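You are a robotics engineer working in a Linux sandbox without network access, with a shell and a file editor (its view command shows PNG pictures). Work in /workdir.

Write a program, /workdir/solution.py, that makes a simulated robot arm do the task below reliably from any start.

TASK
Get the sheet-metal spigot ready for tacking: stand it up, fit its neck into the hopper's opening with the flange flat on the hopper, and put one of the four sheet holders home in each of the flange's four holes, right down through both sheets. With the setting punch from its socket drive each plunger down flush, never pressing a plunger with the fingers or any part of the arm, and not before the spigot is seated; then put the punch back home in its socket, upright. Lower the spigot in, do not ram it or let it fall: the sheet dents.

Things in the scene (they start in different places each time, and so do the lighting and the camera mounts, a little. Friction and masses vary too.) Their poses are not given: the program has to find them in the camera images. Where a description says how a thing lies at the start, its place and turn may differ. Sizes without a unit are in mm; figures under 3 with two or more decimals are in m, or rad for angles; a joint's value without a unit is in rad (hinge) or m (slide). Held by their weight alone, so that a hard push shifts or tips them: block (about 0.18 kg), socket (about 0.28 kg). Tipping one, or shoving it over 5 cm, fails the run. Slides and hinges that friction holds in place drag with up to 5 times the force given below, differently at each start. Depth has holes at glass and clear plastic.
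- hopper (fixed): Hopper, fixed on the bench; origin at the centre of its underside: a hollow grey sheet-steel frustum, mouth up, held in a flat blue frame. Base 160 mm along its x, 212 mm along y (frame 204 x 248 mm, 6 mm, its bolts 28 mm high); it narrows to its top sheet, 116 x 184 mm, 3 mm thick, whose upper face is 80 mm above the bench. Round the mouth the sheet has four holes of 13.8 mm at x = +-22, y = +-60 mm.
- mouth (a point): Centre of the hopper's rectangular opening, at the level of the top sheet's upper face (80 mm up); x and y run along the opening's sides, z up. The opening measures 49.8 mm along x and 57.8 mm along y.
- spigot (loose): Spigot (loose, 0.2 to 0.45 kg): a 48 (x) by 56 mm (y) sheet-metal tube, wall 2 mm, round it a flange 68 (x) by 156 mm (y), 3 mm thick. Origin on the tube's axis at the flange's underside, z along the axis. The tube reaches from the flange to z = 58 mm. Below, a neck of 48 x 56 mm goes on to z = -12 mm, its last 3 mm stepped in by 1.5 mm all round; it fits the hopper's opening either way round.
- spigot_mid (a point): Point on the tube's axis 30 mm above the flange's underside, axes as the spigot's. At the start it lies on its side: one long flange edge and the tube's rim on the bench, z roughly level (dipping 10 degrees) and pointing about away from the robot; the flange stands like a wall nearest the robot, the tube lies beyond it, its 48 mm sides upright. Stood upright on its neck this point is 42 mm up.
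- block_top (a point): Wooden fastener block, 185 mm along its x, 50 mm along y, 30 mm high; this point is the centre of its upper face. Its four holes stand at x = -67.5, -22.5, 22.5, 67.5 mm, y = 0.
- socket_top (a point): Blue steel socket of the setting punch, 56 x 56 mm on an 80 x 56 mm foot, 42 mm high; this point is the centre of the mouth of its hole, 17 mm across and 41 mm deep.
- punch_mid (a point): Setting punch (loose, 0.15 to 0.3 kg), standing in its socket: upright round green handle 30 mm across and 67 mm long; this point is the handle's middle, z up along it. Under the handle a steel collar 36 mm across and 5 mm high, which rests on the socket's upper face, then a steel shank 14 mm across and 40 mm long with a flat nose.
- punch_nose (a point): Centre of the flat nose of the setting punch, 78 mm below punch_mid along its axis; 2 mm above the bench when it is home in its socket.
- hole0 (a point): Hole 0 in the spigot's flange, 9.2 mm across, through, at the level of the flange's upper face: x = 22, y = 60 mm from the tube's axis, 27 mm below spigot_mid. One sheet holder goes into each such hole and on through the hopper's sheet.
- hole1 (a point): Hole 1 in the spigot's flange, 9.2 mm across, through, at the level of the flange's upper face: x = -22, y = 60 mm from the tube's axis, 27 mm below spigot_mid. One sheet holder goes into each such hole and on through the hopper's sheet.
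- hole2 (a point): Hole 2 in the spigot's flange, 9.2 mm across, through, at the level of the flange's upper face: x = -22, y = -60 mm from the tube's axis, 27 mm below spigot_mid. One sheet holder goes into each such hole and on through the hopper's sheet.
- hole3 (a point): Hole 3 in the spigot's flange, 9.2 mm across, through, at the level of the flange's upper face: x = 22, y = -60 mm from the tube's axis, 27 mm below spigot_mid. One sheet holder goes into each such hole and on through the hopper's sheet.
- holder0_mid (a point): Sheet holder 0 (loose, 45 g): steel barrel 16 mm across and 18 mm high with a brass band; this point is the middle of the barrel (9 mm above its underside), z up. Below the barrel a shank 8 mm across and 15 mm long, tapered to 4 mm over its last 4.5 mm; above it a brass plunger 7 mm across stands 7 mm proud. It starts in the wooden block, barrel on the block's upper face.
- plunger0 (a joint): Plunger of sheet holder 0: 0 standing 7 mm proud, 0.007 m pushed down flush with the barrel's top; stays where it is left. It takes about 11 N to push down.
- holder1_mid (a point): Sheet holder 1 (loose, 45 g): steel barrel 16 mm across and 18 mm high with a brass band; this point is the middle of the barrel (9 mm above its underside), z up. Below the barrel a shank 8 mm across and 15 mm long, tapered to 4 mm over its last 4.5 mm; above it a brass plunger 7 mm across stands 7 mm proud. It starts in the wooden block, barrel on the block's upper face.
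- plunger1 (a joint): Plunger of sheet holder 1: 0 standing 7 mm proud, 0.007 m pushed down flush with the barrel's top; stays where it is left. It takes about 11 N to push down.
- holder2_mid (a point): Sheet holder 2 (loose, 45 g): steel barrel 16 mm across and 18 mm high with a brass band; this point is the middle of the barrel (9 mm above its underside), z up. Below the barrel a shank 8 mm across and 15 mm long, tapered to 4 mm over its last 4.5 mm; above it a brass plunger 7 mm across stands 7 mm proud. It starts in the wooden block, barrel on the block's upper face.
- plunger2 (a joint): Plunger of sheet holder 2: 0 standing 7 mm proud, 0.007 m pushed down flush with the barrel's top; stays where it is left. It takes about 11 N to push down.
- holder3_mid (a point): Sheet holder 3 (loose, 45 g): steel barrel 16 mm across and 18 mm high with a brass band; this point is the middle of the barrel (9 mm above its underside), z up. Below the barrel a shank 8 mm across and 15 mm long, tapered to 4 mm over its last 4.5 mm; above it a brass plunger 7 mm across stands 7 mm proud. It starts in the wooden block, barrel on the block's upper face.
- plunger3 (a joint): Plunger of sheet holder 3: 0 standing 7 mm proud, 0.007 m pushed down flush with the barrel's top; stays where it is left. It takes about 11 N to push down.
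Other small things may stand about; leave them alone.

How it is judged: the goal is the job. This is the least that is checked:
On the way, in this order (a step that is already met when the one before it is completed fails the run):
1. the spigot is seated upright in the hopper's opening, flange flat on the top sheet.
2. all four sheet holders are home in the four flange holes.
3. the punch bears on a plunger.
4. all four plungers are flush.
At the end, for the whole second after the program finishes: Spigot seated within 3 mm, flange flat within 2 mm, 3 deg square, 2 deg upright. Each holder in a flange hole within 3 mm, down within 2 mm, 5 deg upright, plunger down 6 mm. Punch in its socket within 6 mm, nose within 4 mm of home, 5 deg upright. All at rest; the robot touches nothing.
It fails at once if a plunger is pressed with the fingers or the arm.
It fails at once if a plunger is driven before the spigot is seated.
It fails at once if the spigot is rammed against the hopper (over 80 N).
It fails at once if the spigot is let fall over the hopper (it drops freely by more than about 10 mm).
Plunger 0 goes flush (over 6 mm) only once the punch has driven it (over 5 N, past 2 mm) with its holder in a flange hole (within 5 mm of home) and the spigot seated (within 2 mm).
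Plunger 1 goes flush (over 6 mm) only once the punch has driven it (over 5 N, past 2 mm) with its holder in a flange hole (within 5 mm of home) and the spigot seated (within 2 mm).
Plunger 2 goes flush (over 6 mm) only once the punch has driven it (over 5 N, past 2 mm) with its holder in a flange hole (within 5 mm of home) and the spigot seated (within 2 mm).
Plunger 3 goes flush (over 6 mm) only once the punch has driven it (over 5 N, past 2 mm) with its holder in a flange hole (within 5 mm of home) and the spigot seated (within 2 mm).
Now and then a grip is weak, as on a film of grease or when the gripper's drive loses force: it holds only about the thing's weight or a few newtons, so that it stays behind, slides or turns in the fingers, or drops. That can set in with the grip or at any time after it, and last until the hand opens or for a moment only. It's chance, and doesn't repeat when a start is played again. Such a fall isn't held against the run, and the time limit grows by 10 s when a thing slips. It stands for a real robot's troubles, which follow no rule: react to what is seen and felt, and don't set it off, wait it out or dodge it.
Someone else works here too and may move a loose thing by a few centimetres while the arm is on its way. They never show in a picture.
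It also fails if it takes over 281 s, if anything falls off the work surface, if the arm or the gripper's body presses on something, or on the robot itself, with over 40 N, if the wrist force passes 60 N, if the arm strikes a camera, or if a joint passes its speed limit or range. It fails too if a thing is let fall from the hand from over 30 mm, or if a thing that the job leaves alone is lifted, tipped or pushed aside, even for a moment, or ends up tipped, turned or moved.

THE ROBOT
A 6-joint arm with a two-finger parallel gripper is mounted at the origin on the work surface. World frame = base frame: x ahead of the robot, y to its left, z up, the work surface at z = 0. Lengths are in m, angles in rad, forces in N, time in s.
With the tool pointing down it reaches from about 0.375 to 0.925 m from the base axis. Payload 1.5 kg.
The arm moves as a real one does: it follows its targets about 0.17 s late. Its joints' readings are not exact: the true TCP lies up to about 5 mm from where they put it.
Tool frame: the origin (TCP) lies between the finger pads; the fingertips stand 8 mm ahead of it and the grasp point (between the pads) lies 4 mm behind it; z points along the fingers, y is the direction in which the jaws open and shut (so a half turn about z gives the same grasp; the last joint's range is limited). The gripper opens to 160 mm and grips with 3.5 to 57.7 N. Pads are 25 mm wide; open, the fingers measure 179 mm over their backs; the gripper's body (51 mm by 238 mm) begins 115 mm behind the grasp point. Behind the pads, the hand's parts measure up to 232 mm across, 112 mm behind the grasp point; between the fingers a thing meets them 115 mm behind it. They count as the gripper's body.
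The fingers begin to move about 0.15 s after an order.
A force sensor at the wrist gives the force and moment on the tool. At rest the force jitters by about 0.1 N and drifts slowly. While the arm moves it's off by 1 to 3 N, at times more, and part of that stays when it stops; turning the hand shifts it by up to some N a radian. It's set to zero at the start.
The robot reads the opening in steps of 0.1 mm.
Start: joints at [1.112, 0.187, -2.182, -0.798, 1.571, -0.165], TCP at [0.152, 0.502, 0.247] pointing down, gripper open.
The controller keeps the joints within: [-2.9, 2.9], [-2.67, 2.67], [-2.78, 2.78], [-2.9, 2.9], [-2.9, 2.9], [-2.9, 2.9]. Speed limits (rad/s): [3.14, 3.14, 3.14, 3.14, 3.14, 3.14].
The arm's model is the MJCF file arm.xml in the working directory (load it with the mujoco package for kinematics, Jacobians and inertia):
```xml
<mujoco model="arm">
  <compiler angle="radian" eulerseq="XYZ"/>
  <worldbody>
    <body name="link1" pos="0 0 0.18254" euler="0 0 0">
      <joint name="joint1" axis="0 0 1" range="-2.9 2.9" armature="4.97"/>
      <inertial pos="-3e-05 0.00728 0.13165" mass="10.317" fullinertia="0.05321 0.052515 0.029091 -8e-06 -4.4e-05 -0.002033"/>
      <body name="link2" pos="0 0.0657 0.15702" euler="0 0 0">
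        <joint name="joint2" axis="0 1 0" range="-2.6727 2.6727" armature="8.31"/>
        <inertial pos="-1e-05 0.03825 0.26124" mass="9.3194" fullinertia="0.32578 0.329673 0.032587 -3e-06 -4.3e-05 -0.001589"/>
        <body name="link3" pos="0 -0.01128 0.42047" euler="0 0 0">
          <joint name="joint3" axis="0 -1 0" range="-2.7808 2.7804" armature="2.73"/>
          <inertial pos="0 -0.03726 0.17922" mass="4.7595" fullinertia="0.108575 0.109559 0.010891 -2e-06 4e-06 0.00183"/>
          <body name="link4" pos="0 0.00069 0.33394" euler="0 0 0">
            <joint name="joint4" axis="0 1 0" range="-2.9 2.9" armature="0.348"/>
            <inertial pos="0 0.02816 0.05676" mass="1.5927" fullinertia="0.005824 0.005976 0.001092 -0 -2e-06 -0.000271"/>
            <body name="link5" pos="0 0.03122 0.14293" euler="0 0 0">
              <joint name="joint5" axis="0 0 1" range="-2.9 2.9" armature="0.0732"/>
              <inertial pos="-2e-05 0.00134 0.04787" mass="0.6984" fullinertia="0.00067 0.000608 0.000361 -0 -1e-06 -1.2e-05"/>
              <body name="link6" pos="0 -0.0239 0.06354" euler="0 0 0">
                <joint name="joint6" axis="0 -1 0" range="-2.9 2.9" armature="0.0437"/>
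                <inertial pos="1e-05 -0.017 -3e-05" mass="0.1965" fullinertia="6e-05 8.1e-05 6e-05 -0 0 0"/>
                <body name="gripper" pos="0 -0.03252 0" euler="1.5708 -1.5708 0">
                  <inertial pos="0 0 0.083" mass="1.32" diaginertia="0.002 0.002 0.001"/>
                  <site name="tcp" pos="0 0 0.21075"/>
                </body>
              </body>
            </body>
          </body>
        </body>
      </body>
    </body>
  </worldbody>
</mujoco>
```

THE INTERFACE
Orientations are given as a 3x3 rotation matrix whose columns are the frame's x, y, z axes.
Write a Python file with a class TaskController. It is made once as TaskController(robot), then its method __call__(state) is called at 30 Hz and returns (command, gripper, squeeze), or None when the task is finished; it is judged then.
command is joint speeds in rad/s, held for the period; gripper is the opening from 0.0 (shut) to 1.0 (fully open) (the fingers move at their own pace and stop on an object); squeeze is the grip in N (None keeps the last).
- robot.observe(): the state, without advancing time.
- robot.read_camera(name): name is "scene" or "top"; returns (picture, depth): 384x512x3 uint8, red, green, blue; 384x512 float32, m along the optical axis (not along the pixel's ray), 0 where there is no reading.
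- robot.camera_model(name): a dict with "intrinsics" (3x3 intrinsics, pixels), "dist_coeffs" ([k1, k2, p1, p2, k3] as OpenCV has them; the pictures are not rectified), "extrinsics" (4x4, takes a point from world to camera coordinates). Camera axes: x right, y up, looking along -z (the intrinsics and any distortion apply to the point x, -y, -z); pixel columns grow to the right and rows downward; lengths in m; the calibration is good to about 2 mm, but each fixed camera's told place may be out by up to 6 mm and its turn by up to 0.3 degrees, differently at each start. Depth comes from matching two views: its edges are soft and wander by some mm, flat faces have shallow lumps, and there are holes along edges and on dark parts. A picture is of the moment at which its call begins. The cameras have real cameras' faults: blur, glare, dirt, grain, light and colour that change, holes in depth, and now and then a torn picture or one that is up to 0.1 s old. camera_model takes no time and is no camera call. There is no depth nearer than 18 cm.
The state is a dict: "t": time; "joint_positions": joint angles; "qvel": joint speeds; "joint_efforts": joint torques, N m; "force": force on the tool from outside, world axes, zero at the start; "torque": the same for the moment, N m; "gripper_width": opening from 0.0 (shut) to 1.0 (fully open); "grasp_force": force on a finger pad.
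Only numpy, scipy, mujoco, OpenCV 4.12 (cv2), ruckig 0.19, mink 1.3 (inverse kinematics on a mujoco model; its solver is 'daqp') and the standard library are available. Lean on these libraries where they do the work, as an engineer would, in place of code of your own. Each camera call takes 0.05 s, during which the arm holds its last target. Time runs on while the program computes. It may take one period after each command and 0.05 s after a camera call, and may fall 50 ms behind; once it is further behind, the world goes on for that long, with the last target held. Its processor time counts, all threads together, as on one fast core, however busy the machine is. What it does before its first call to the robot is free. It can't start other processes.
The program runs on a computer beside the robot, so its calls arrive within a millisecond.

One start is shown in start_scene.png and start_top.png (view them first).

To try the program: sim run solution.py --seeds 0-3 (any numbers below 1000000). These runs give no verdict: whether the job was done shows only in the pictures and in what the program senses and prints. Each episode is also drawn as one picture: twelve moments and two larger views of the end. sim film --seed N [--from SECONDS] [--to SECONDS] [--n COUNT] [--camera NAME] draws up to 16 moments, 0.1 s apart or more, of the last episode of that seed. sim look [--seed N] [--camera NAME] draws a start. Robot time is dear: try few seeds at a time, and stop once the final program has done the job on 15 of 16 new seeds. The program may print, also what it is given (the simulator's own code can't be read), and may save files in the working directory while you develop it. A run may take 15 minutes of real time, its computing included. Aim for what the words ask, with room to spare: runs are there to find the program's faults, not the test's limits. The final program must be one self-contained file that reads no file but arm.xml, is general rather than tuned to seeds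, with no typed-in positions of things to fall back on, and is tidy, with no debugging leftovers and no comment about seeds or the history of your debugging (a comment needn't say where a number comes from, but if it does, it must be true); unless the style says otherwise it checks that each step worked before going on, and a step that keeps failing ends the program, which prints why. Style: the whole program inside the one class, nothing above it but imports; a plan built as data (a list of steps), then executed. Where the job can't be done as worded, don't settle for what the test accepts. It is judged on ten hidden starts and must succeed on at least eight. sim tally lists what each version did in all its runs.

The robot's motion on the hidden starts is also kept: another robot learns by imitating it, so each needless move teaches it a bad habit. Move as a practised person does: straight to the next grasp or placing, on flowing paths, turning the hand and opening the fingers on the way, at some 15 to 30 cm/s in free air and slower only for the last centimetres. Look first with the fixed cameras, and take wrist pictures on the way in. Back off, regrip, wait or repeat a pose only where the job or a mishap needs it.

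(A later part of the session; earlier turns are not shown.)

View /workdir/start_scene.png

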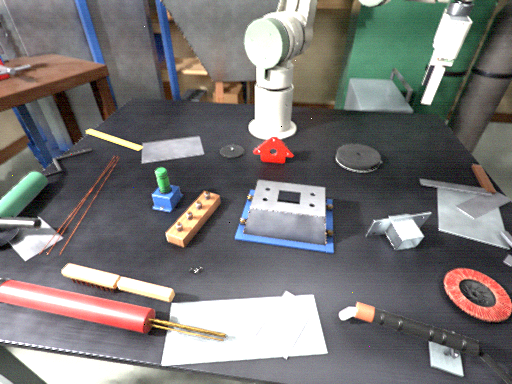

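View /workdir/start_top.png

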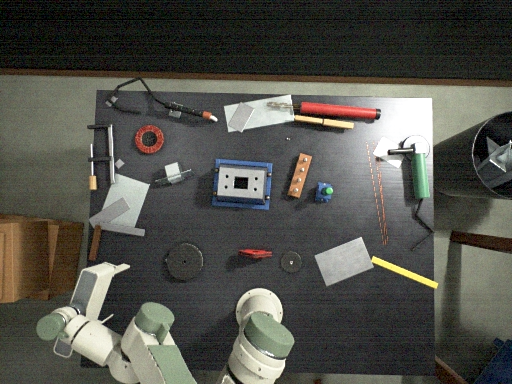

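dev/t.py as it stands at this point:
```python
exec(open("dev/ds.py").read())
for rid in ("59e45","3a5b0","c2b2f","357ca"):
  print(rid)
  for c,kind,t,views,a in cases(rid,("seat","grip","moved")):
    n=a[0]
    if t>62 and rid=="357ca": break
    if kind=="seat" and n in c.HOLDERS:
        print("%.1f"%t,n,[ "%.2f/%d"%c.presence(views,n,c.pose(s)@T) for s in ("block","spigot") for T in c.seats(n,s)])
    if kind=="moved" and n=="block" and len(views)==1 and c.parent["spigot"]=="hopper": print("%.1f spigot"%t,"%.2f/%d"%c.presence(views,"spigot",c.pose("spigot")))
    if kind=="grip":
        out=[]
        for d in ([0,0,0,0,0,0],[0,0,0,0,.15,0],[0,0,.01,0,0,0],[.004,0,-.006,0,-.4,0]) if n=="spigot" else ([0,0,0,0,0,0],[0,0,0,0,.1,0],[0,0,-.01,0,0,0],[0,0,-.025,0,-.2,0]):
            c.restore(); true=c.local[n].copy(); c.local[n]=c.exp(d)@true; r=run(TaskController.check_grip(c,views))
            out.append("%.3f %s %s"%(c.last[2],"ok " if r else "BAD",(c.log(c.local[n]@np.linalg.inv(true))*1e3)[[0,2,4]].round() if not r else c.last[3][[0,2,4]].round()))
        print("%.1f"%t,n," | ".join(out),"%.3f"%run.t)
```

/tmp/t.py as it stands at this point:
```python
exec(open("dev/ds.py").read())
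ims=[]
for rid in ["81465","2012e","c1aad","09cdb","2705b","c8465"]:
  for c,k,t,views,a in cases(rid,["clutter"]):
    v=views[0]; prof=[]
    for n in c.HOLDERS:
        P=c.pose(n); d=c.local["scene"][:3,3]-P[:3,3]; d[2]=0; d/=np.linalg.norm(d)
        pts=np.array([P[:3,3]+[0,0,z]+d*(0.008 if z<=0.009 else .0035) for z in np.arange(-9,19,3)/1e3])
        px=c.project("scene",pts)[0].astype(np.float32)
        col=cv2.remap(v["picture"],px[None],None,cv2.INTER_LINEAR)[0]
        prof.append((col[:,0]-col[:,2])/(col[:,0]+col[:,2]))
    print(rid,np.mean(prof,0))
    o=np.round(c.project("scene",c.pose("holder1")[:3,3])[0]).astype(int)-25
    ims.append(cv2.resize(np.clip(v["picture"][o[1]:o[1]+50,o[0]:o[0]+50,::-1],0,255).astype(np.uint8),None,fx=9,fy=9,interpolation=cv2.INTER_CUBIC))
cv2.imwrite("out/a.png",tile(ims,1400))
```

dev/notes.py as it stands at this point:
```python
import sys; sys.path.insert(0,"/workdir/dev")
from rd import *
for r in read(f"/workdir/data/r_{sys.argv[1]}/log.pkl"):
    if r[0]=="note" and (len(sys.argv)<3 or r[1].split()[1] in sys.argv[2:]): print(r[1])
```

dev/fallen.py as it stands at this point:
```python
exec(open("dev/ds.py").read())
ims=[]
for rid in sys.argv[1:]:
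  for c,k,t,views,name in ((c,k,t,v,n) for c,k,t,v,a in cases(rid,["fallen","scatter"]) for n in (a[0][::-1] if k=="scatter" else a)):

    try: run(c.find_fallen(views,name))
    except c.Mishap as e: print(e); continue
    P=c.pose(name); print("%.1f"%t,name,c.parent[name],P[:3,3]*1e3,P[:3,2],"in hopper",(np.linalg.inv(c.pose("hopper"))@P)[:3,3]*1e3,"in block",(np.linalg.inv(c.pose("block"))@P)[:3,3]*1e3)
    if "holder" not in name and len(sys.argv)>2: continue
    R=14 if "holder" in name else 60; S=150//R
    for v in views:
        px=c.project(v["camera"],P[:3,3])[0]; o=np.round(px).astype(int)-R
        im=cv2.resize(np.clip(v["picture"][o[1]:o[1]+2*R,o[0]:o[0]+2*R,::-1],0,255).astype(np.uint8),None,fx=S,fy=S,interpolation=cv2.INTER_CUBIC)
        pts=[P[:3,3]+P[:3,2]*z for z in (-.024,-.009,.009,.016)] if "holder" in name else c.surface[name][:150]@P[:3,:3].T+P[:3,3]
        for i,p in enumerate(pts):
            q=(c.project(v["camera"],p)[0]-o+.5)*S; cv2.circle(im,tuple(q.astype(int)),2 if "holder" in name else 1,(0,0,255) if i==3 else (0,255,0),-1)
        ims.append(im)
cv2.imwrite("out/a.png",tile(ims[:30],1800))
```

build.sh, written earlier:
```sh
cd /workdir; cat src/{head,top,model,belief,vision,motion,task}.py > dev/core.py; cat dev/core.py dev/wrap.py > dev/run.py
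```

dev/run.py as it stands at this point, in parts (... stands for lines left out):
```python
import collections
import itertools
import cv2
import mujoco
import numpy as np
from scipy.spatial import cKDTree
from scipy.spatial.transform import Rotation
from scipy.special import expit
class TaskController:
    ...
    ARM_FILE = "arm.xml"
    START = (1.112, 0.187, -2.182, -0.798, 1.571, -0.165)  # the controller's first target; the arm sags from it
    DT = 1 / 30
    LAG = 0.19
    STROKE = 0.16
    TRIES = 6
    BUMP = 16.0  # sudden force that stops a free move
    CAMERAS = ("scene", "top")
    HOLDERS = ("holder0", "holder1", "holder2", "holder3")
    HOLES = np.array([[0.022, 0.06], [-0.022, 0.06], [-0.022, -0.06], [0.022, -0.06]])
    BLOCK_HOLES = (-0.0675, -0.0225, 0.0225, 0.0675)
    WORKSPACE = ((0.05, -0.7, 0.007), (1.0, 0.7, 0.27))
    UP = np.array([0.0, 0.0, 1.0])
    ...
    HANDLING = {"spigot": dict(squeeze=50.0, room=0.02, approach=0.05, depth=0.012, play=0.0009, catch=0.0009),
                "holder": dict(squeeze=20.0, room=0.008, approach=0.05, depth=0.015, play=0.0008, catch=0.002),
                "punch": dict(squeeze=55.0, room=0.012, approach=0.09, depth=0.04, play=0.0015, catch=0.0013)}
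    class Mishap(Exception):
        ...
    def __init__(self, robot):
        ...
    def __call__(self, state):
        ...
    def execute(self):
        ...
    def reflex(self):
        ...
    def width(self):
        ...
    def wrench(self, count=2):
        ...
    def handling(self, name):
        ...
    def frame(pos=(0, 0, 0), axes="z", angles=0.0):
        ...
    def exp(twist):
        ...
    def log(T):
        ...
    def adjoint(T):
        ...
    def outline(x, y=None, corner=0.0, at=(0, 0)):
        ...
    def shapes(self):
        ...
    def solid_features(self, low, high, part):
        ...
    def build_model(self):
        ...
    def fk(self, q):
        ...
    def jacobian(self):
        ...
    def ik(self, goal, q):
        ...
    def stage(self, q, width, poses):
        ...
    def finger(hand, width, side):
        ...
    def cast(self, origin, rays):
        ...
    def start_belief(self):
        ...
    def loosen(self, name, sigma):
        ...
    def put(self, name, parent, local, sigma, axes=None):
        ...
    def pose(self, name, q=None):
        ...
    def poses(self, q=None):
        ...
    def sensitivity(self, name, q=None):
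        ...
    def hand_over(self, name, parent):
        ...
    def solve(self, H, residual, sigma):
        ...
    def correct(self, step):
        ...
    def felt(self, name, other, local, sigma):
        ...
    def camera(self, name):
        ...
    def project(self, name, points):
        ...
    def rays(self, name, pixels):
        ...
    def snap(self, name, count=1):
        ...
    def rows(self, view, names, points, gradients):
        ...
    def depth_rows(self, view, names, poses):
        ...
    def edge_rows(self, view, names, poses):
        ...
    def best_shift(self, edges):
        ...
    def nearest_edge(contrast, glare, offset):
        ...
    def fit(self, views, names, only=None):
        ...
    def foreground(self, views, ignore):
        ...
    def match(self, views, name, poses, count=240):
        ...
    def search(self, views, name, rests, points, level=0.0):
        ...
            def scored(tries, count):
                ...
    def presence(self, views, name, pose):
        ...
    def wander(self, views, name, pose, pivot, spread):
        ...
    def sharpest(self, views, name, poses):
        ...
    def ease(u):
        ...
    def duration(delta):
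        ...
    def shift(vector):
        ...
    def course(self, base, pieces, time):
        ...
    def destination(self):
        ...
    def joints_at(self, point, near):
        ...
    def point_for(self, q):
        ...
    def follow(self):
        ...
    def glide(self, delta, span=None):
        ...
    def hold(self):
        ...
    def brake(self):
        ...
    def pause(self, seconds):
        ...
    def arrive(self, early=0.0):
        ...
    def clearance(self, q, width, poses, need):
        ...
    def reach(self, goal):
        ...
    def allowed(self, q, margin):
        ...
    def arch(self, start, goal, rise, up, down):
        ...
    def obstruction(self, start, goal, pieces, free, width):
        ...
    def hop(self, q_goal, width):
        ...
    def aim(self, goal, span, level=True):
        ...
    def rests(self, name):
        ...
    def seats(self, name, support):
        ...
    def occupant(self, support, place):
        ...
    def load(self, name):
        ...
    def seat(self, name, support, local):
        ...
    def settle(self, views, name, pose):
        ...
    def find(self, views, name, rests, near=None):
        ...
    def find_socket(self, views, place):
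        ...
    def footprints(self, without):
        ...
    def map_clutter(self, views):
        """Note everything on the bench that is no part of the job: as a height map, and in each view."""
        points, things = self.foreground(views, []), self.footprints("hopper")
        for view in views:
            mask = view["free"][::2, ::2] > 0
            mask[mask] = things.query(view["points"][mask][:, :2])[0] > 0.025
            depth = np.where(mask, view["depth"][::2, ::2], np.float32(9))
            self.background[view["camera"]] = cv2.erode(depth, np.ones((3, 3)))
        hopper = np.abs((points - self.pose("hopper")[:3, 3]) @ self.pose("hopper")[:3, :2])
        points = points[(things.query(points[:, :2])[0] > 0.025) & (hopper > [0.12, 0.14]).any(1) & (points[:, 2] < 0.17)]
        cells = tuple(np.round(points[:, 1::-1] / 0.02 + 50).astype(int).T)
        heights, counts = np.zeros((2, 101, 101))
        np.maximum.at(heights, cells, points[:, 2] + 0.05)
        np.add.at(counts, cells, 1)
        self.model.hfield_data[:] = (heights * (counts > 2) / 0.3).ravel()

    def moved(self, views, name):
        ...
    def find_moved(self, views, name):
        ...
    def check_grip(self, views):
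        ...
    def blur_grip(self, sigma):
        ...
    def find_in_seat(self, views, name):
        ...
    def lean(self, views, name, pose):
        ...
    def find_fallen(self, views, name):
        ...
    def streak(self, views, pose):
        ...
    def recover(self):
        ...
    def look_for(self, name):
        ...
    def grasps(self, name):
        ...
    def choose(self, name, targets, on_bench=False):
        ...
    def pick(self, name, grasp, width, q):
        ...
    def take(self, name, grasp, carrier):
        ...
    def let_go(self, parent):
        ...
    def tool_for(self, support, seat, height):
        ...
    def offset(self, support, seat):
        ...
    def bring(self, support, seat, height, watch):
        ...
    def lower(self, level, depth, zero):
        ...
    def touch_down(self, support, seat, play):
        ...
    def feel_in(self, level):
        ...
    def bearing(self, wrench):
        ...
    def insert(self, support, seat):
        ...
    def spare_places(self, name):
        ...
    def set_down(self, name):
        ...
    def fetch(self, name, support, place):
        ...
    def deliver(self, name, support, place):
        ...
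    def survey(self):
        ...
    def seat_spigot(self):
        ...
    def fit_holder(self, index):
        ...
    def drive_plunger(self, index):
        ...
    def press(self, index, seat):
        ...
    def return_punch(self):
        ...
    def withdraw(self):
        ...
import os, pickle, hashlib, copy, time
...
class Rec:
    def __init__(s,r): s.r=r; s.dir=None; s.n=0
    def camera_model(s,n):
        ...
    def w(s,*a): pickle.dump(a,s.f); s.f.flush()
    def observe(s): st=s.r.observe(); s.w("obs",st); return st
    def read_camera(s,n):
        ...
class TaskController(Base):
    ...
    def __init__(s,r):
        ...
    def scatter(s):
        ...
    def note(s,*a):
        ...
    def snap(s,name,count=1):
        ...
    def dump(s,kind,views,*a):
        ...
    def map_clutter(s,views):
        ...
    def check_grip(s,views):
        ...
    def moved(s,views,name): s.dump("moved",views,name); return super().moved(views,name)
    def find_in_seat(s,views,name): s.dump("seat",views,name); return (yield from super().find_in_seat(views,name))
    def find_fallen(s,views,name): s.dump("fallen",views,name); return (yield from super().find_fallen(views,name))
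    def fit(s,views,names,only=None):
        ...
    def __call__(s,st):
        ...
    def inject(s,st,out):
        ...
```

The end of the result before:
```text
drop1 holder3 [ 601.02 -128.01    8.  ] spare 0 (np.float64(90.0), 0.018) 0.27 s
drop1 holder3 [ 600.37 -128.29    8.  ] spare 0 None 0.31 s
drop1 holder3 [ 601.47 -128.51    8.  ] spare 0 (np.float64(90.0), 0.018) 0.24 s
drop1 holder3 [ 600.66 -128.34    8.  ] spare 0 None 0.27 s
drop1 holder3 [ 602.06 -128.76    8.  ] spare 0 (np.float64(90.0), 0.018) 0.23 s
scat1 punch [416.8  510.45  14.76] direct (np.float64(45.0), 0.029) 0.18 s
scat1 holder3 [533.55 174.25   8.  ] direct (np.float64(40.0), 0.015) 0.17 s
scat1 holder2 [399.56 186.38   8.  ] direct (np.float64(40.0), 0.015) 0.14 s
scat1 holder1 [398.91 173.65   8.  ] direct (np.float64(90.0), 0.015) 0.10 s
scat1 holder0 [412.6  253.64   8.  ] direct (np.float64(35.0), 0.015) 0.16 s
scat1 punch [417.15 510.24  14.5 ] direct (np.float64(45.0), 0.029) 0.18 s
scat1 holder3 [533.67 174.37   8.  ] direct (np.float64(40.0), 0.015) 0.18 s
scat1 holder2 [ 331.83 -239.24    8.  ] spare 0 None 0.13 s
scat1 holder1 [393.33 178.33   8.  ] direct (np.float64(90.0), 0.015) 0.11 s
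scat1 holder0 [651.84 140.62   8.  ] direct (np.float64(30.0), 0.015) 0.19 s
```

```bash
cd /workdir && cat > /tmp/t.py <<'E'
exec(open("dev/ds.py").read())
for c,k,t,views,a in cases("scat1",["scatter"]): pass
c.held=None; c.seat("spigot","hopper",c.frame((0,0,.08)))
n="holder0"; c.put(n,"world",c.frame((.332,-.239,.008),"zy",[3.1,np.pi/2]),[.001]*6)
for g,w,cost in c.grasps(n):
    q=c.reach(c.pose(n)@g)
    if q is None: print(cost,None); continue
    r=c.clearance(q,w+.016,c.poses(),{"left":.0005,"right":.0005}); d=c.data.contact.dist
    print("%.2f"%cost,q,"%.4f"%r,c.owner[c.data.contact.geom[d.argmin()]], [(tuple(c.owner[g]),round(x,4)) for g,x in zip(c.data.contact.geom,d) if x<.015 and c.owner[g][1] in("left","right","gripper","link6","link4","link3") and c.owner[g][0] in ("clutter","hopper","link1","link2","world")][:4])
E
python /tmp/t.py
```

```text
0.4363323129985824 None
0.4363323129985824 None
0.5235987755982988 None
0.5235987755982988 None
0.6108652381980153 None
0.6108652381980153 None
0.6981317007977318 None
0.6981317007977318 None
1.57 [-0.84  0.98 -2.65 -2.06  1.57  2.35] -0.0222 ['world' 'punch'] [((np.str_('world'), np.str_('left')), np.float64(0.0022)), ((np.str_('world'), np.str_('left')), np.float64(0.0022)), ((np.str_('clutter'), np.str_('left')), np.float64(-0.0217)), ((np.str_('clutter'), np.str_('left')), np.float64(-0.0123))]
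1.57 [-0.84  0.98 -2.65 -2.06  1.57 -0.79] -0.0222 ['world' 'punch'] [((np.str_('world'), np.str_('left')), np.float64(0.0022)), ((np.str_('world'), np.str_('right')), np.float64(0.0022)), ((np.str_('clutter'), np.str_('right')), np.float64(-0.0217)), ((np.str_('clutter'), np.str_('right')), np.float64(-0.0123))]
5.00 [-0.84  0.94 -2.66 -2.02  1.57 -2.37] -0.0263 ['world' 'punch'] [((np.str_('world'), np.str_('left')), np.float64(0.013)), ((np.str_('world'), np.str_('left')), np.float64(0.013)), ((np.str_('clutter'), np.str_('left')), np.float64(-0.0223)), ((np.str_('clutter'), np.str_('left')), np.float64(-0.0258))]
5.00 [-0.84  0.94 -2.66 -2.02  1.57  0.78] -0.0263 ['world' 'punch'] [((np.str_('world'), np.str_('left')), np.float64(0.013)), ((np.str_('world'), np.str_('left')), np.float64(0.013)), ((np.str_('world'), np.str_('left')), np.float64(0.013)), ((np.str_('world'), np.str_('right')), np.float64(0.013))]
5.01 [-0.82  0.95 -2.67 -2.05  1.57 -2.35] -0.0312 ['world' 'punch'] [((np.str_('world'), np.str_('left')), np.float64(0.013)), ((np.str_('world'), np.str_('left')), np.float64(0.013)), ((np.str_('clutter'), np.str_('left')), np.float64(-0.0284)), ((np.str_('clutter'), np.str_('left')), np.float64(-0.0307))]
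5.01 [-0.82  0.95 -2.67 -2.05  1.57  0.79] -0.0312 ['world' 'punch'] [((np.str_('world'), np.str_('left')), np.float64(0.013)), ((np.str_('world'), np.str_('left')), np.float64(0.013)), ((np.str_('world'), np.str_('left')), np.float64(0.013)), ((np.str_('world'), np.str_('right')), np.float64(0.013))]
5.01 [-0.85  0.93 -2.64 -1.99  1.57 -2.38] -0.0177 ['world' 'punch'] [((np.str_('world'), np.str_('left')), np.float64(0.013)), ((np.str_('world'), np.str_('left')), np.float64(0.013)), ((np.str_('clutter'), np.str_('left')), np.float64(-0.0162)), ((np.str_('clutter'), np.str_('left')), np.float64(-0.0172))]
5.01 [-0.85  0.93 -2.64 -1.99  1.57  0.76] -0.0177 ['world' 'punch'] [((np.str_('world'), np.str_('left')), np.float64(0.013)), ((np.str_('world'), np.str_('left')), np.float64(0.013)), ((np.str_('world'), np.str_('left')), np.float64(0.013)), ((np.str_('world'), np.str_('right')), np.float64(0.013))]
```

```bash
cd /workdir && cat > /tmp/t.py <<'E'
exec(open("dev/ds.py").read())
ims=[]
for rid in ["scat1","81465","2705b","drop1"]:
  for c,k,t,views,a in cases(rid,["clutter"]):
    im=cv2.resize(np.clip(views[1]["picture"][...,::-1],0,255).astype(np.uint8),None,fx=2,fy=2)
    H=c.model.hfield_data.reshape(101,101)*.3-.05
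    for i,j in np.argwhere(H>0):
        p=c.project("top",np.array([(j-50)*.02,(i-50)*.02,0]))[0]*2
        cv2.circle(im,tuple(p.astype(int)),2,(0,0,255) if H[i,j]>.02 else (0,255,0),-1)
    cv2.circle(im,tuple((c.project("top",np.array([.332,-.239,0]))[0]*2).astype(int)),6,(255,0,0),1)
    ims.append(im[180:700,150:900])
cv2.imwrite("out/a.png",tile(ims,1600))
E
python /tmp/t.py
```

View /workdir/out/a.png

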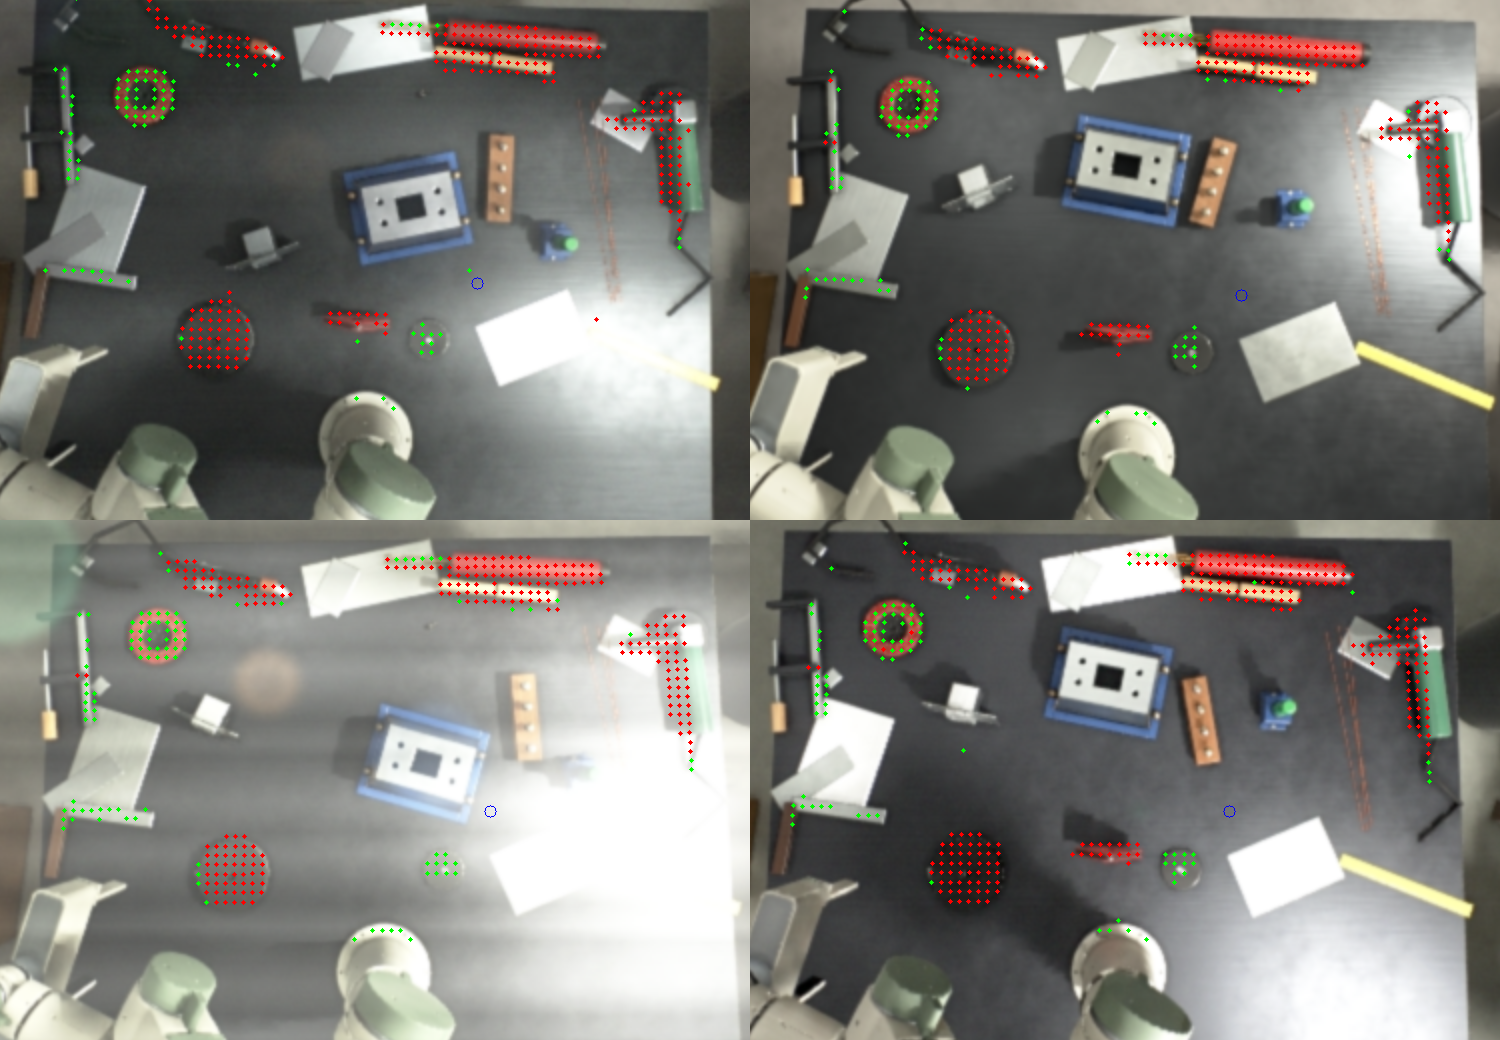

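```bash
cd /workdir && cat > /tmp/t.py <<'E'
exec(open("dev/ds.py").read())
import glob
for d in sorted(glob.glob("data/r_*")):
  rid=d[7:]
  for c,k,t,views,a in cases(rid,["clutter"]):
    c.background={}; points, things = c.foreground(views, []), c.footprints("hopper")
    hopper = np.abs((points - c.pose("hopper")[:3, 3]) @ c.pose("hopper")[:3, :2])
    points = points[(things.query(points[:, :2])[0] > 0.025) & (hopper > [0.12, 0.14]).any(1) & (points[:, 2] < 0.17)]
    cells = tuple(np.round(points[:, 1::-1] / 0.02 + 50).astype(int).T); n=np.zeros((101,101)); np.add.at(n,cells,1)
    s=cv2.boxFilter(n,-1,(3,3),normalize=False); H=c.model.hfield_data.reshape(101,101)*.3-.05
    print(rid,[((j-50)*2,(i-50)*2,int(s[i,j]),int(H[i,j]*1e3)) for i,j in np.argwhere(H>0).tolist() if 30<(j-50)*2<70 and abs(i-50)*2<50 and np.hypot(i-50,j-50)*2<72])
c.model.hfield_data[:]=0; H=c.model.hfield_data.reshape(101,101); H[65,75]=(.02+.05)/.3
for dx,z in [(0,.06),(0,.04),(0,.03),(0,.02),(.03,.02),(.04,.02),(.06,.02)]:
    q=c.reach(c.frame((.5+dx,.3,z+.008),"y",np.pi)@c.frame(angles=1e-3)) 
    if q is None: q=c.reach(c.frame((.5+dx,.3,z+.008),"yz",[np.pi,np.pi]))
    c.clearance(q,0,{},{"left":0,"right":0}); print(dx,z,min([x for g,x in zip(c.data.contact.geom,c.data.contact.dist) if "clutter" in c.owner[g] and "left" in c.owner[g]],default=None))
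E
python /tmp/t.py
```

```text
09cdb []
2012e [(42, -40, 5, 11), (42, -28, 5, 25), (40, -2, 3, 17), (38, 34, 5, 27)]
2705b []
357ca [(40, 36, 7, 14)]
3a5b0 [(42, 16, 3, 18)]
3f921 [(54, -28, 6, 12), (52, -10, 5, 23), (52, -2, 5, 13), (34, 32, 3, 21)]
81465 []
8ccef []
a8ead [(36, -22, 4, 18)]
c1aad []
c2b2f [(56, -12, 3, 16), (42, 18, 6, 30)]
c8465 [(46, 34, 4, 9)]
drop1 [(46, 34, 4, 9)]
scat1 [(36, -22, 4, 18)]
0 0.06 None
0 0.04 -0.025499182906710893
0 0.03 -0.028248834257692073
0 0.02 -0.02901162210190498
0.03 0.02 -0.014162344792370303
0.04 0.02 None
0.06 0.02 None
```

```bash
cd /workdir && python - <<'E'
exec(open("dev/ed.py").read())
sub("find","""        self.model.hfield_data[:] = (heights * (counts > 2) / 0.3).ravel()
""","""        solid = (counts > 2) & (cv2.boxFilter(counts, -1, (3, 3), normalize=False) > 11)  # not a stray speck of depth
        self.model.hfield_data[:] = (heights * solid / 0.3).ravel()
""")
E
bash dev/build.sh; echo '{"c8465":[("drop",2,0.95)],"c2b2f":[("drop",2,1.0),("drop",4,1.5),("drop",6,2.0)]}' > dev/cfg.txt; sim run dev/run.py --seeds 5,12
```

```text
seed 5: ran (131.25 s, 2.35 s of it while the program computed)
  peaks (forces smoothed over 0.04 s; joint_speed as a share of its limit): {'wrist_N': 8.98, 'joint_speed': 0.57}
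  printed:
    id c2b2f
    inject 15.7083 holder3 [ 547.98 -393.59  133.07]
    16.1 s, put a holder in hole 0: the holder3 slipped out of the fingers
    inject 36.6 holder2 [ 555.55 -276.66  193.44]
    37.0 s, put a holder in hole 1: the holder2 slipped out of the fingers
    inject 58.2833 holder2 [ 482.81 -264.02    9.97]
    62.9 s, put a holder in hole 1: cannot get a hold of the holder2
    124.3 s, put a holder in hole 1: cannot get a useful grip on the holder2
    124.7 s, put a holder in hole 1: cannot get a hold of the holder2
    127.3 s, put a holder in hole 1: cannot get a hold of the holder2
    129.9 s, put a holder in hole 1: cannot get a hold of the holder2
    Stopping: could not put a holder in hole 1 in 6 tries.
seed 12: ran (108.61 s, 1.86 s of it while the program computed)
  peaks (forces smoothed over 0.04 s; joint_speed as a share of its limit): {'wrist_N': 18.89, 'joint_speed': 0.57}
  printed:
    id c8465
    inject 15.975 holder3 [ 610.82 -100.2   135.44]
    16.4 s, put a holder in hole 0: the holder3 slipped out of the fingers
    35.6 s, put a holder in hole 0: the holder3 is not home
    Done in 107.3 s.
seed 5 drawn, picture: /workdir/pics/film_32_5.png
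seed 12 drawn, picture: /workdir/pics/film_32_12.png
2 run
```

```bash
cd /workdir && cp -r data/r_c8465 data/r_drop2; cp -r data/r_c2b2f data/r_drop3; for i in drop2 drop3; do echo; python dev/notes.py $i INJECT in_seat fallen found set_down fetched lower grip step | cut -c1-170| head -75; done; python dev/fallen.py drop2 drop3
```

View /workdir/out/a.png

```text

5.58 grip spigot 55.766 49.996
5.58 fetched spigot 55.000 [ 0.27  1.07 -1.08  0.15  1.9  -2.8 ]
10.95 lower spigot -0.438 [-0.29 -0.64  2.94]
15.01 grip holder3 14.632 20.000
15.01 fetched holder3 0.000 [-0.4   0.82 -2.01 -1.26  1.57 -0.21]
15.97 INJECT drop holder3 [ 610.82 -100.2   135.44]
18.14 in_seat holder3 [-0.08 -0.05 -0.05  0.03  0.17]
21.73 in_seat holder3 [-0.02 -0.08 -0.12 -0.    0.13]
21.87 fallen holder3 [np.float32(0.09624351), np.float32(0.14353353), -1.0] [-1.0]
21.87 found holder3 [[ 0.    0.95  0.31  0.64]
 [-0.    0.31 -0.95 -0.03]
 [-1.    0.    0.    0.09]
 [ 0.    0.    0.    1.  ]]
26.21 grip holder3 15.046 17.867
26.21 fetched holder3 35.000 [-0.44  0.9  -1.31  0.12  2.21  0.55]
30.18 lower holder3 11.704 [0.58 0.16 3.59]
31.74 in_seat holder3 [-0.06  0.38  0.02 -0.05 -0.11]
35.49 in_seat holder3 [-0.07  0.33 -0.09 -0.01 -0.11]
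35.62 fallen holder3 [np.float32(0.1366012), np.float32(0.18252154), -1.0] [-1.0]
35.62 found holder3 [[-0.    0.5  -0.87  0.65]
 [-0.   -0.87 -0.5   0.07]
 [-1.    0.    0.    0.09]
 [ 0.    0.    0.    1.  ]]
36.29 set_down holder3 [-0.02  0.73 -1.91 -1.07  1.57  2.6 ] [ 0.36  0.9  -2.01 -1.33  1.57  0.46]
40.73 grip holder3 14.770 19.951
44.62 lower holder3 -1.008 [-0.6  -0.23  3.79]
46.19 in_seat holder3 [-0.07 -0.07 -0.09  0.01 -0.12]
49.16 in_seat holder3 [-0.04 -0.04 -0.08 -0.03 -0.11]
49.29 fallen holder3 [np.float32(0.18536659), np.float32(0.04151385), -1.0] [-1.0]
49.29 found holder3 [[ 0.    0.    1.    0.55]
 [ 0.    1.    0.    0.29]
 [-1.    0.    0.    0.01]
 [ 0.    0.    0.    1.  ]]
53.54 grip holder3 14.218 19.699
53.54 fetched holder3 40.000 [ 0.27  1.14 -0.95  0.32  1.77  0.17]
57.51 lower holder3 11.762 [-0.09 -0.12  4.92]
59.08 in_seat holder3 [-0.04  0.78 -0.04 -0.04 -0.12]
62.99 grip holder2 14.632 20.000
62.99 fetched holder2 0.000 [-0.44  0.79 -2.14 -1.37  1.57 -0.25]
67.29 lower holder2 -0.095 [-2.1  -0.09  3.31]
71.09 grip holder1 14.632 20.001
71.09 fetched holder1 0.000 [-0.49  0.77 -2.26 -1.47  1.57 -0.3 ]
74.92 lower holder1 -0.265 [-0.78 -0.16  3.52]
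78.17 grip holder0 14.632 20.001
78.17 fetched holder0 0.000 [-0.55  0.76 -2.38 -1.59  1.57 -0.35]
82.07 lower holder0 -0.256 [-0.36 -0.03  3.43]
85.92 grip punch 28.987 55.001
85.92 fetched punch 0.000 [-0.68  0.8  -1.92 -1.16  1.57 -0.49]
91.17 fetched punch 0.059 [-0.01  0.6  -1.89 -0.94  1.57  0.18]
94.41 fetched punch 0.047 [ 0.01  0.54 -2.02 -1.01  1.57  0.2 ]
98.24 fetched punch 0.030 [-0.2   0.49 -2.11 -1.06  1.57 -0.01]
101.47 fetched punch 0.042 [-0.2   0.56 -1.98 -0.99  1.57 -0.  ]
106.04 lower punch 0.336 [-0.97  0.34  3.92]

5.47 grip spigot 55.904 49.843
5.47 fetched spigot 50.000 [ 0.02  0.88 -1.6  -0.16  2.07  0.47]
10.36 lower spigot 0.467 [-0.35 -0.17  2.65]
14.70 grip holder3 14.632 20.000
14.70 fetched holder3 0.000 [-0.82  0.88 -1.79 -1.1   1.57 -0.69]
15.71 INJECT drop holder3 [ 547.98 -393.59  133.07]
17.38 in_seat holder3 [-0.09 -0.1  -0.13 -0.04 -0.11]
20.09 in_seat holder3 [-0.11 -0.09 -0.1  -0.07 -0.12]
20.29 fallen holder3 [np.float32(0.25643063), np.float32(0.08754229), np.float32(0.03607856)] [-1.0]
20.29 found holder3 [[-0.    0.98  0.21  0.6 ]
 [-0.    0.21 -0.98 -0.32]
 [-1.   -0.    0.    0.01]
 [ 0.    0.    0.    1.  ]]
23.98 grip holder3 14.218 20.000
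23.98 fetched holder3 40.000 [-0.78  1.17 -0.91  0.26  2.01  0.4 ]
29.34 lower holder3 3.410 [-0.21  0.12  4.38]
30.91 in_seat holder3 [-0.1   0.73 -0.   -0.05 -0.09]
35.07 grip holder2 14.632 20.000
35.07 fetched holder2 0.000 [-0.88  0.85 -1.9  -1.18  1.57 -0.75]
36.60 INJECT drop holder2 [ 555.55 -276.66  193.44]
38.27 in_seat holder2 [-0.1  -0.14 -0.11 -0.02 -0.05]
41.29 in_seat holder2 [-0.15 -0.11 -0.1  -0.07 -0.08]
41.49 fallen holder2 [np.float32(0.16038427), np.float32(0.11221095), np.float32(0.045319647)] [-1.0]
41.49 found holder2 [[ 0.   -0.81  0.59  0.63]
 [ 0.    0.59  0.81 -0.16]
 [-1.   -0.    0.    0.01]
 [ 0.    0.    0.    1.  ]]
41.90 set_down holder2 [-0.38  0.92 -1.91 -1.26  1.57 -1.32] [-0.66  0.87 -2.23 -1.52  1.57 -0.76]
45.72 grip holder2 15.184 20.000
48.72 lower holder2 -0.061 [-0.81  0.34  4.57]
50.28 in_seat holder2 [-0.17 -0.12 -0.09 -0.06 -0.09]
52.52 in_seat holder2 [-0.18 -0.16 -0.09 -0.03 -0.08]
52.72 fallen holder2 [np.float32(0.108871445), np.float32(0.10733747), np.float32(0.035524867)] [-1.0]
52.72 found holder2 [[ 0.    0.1   0.99  0.49]
 [-0.    0.99 -0.1  -0.26]
 [-1.    0.    0.    0.01]
 [ 0.    0.    0.    1.  ]]
53.25 set_down holder2 [-0.65  0.87 -2.22 -1.52  1.57 -0.55] [-0.66  0.87 -2.23 -1.52  1.57 -0.76]
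56.25 grip holder2 16.840 20.000
58.28 INJECT drop holder2 [ 482.81 -264.02    9.97]
58.92 lower holder2 -3.209 [-0.13 -0.42  3.74]
60.48 in_seat holder2 [-0.12 -0.15 -0.09 -0.08 -0.1 ]
62.72 in_seat holder2 [-0.11 -0.13 -0.08 -0.06 -0.07]
62.92 fallen holder2 [np.float32(0.11683354), np.float32(0.065333426), np.float32(0.052640785)] [-1.0]
62.92 found holder2 [[-0.   -0.98  0.21  0.44]
 [ 0.    0.21  0.98 -0.48]
 [-1.    0.    0.    0.01]
 [ 0.    0.    0.    1.  ]]
64.41 in_seat holder2 [-0.15 -0.13 -0.12 -0.06 -0.09]
65.38 in_seat holder2 [-0.12 -0.16 -0.11 -0.06 -0.09]
65.58 fallen holder2 [np.float32(0.1570839), np.float32(0.10762109), np.float32(0.050936777)] [-1.0]
65.58 found holder2 [[ 0.    0.    1.    0.48]
 [ 0.    1.    0.   -0.26]
 [-1.    0.    0.    0.01]
 [ 0.    0.    0.    1.  ]]
66.11 set_down holder2 [-0.66  0.87 -2.22 -1.52  1.57 -0.66] [-0.66  0.87 -2.23 -1.52  1.57 -0.76]
69.11 grip holder2 17.254 20.000
71.24 lower holder2 -0.061 [-1.03  0.93  4.54]
72.81 in_seat holder2 [-0.13 -0.15 -0.1  -0.06 -0.06]
75.04 in_seat holder2 [-0.12 -0.14 -0.12 -0.04 -0.08]
75.24 fallen holder2 [np.float32(0.11935633), np.float32(0.11544966), np.float32(0.028087813)] [-1.0]
75.24 found holder2 [[ 0.   -0.5   0.87  0.48]
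 [ 0.    0.87  0.5  -0.27]
 [-1.    0.    0.    0.01]
 [ 0.    0.    0.    1.  ]]
75.78 set_down holder2 [-0.66  0.87 -2.22 -1.52  1.57 -1.18] [-0.66  0.87 -2.23 -1.52  1.57 -0.76]
78.78 grip holder2 14.770 20.000
81.34 lower holder2 3.436 [ 0.42 -0.77  3.25]
82.91 in_seat holder2 [-0.17 -0.08 -0.08 -0.08 -0.08]
85.14 in_seat holder2 [-0.17 -0.12 -0.09 -0.09 -0.1 ]
85.34 fallen holder2 [np.float32(0.12282997), np.float32(0.06920604), np.float32(0.01976981)] [-1.0]
85.34 found holder2 [[ 0.    0.    1.    0.48]
 [ 0.    1.    0.   -0.26]
 [-1.    0.    0.    0.01]
 [ 0.    0.    0.    1.  ]]
21.7 holder3 world [640.07 -35.1   90.  ] [ 0.21 -0.98  0.  ] in hopper [ 35.84 -55.04  90.  ] in block [129.26 118.    60.  ]
35.5 holder3 world [648.18  73.8   90.  ] [-0.87 -0.5   0.  ] in hopper [22.7  53.19 90.  ] in block [155.21 223.8   60.  ]
49.2 holder3 world [551.29 294.35   8.  ] [1. 0. 0.] in hopper [-114.41  251.23    8.  ] in block [ 96.87 457.38 -22.  ]
20.1 holder3 world [ 603.36 -317.61    8.  ] [ 0.21 -0.98  0.  ] in hopper [ -63.83 -313.07    8.  ] in block [152.81 118.56 -22.  ]
41.3 holder2 world [ 631.28 -158.73    8.  ] [0.59 0.81 0.  ] in hopper [ -56.95 -151.96    8.  ] in block [192.88 274.28 -22.  ]
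52.5 holder2 world [ 485.67 -263.04    8.  ] [ 0.99 -0.1   0.  ] in hopper [-187.75 -274.35    8.  ] in block [ 39.88 180.96 -22.  ]
62.7 holder2 world [ 484.04 -263.62    8.  ] [1. 0. 0.] in hopper [-189.26 -275.14    8.  ] in block [ 38.22 180.49 -22.  ]
65.4 holder2 world [ 484.23 -263.95    8.  ] [0.99 0.1  0.  ] in hopper [-189.04 -275.43    8.  ] in block [ 38.38 180.15 -22.  ]
75.0 holder2 world [ 484.88 -264.79    8.  ] [0.91 0.41 0.  ] in hopper [-188.23 -276.18    8.  ] in block [ 38.97 179.21 -22.  ]
85.1 holder2 world [ 484.4  -263.36    8.  ] [1. 0. 0.] in hopper [-188.84 -274.82    8.  ] in block [ 38.61 180.62 -22.  ]
94.8 holder2 world [ 482.69 -262.74    8.  ] [ 0.99 -0.1   0.  ] in hopper [-190.57 -274.42    8.  ] in block [ 36.96 181.33 -22.  ]
104.6 holder2 world [ 485.54 -266.73    8.  ] [0.91 0.41 0.  ] in hopper [-187.19 -278.01    8.  ] in block [ 39.52 177.1  -22.  ]
114.3 holder2 world [ 485.45 -266.54    8.  ] [0.99 0.1  0.  ] in hopper [-187.25 -277.81    8.  ] in block [ 39.47 177.26 -22.  ]
124.1 holder2 world [702.3  -42.12  90.  ] [0. 1. 0.] in hopper [ -1.4  -27.08  90.  ] in block [272.27 385.07  60.  ]
127.1 holder2 world [701.39 -42.31  90.  ] [0.1  0.99 0.  ] in hopper [ -2.28 -27.39  90.  ] in block [271.35 384.94  60.  ]
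129.7 holder2 world [720.29 -40.22  90.  ] [-0.81  0.59  0.  ] in hopper [ 16.18 -22.86  90.  ] in block [290.34 385.63  60.  ]
```

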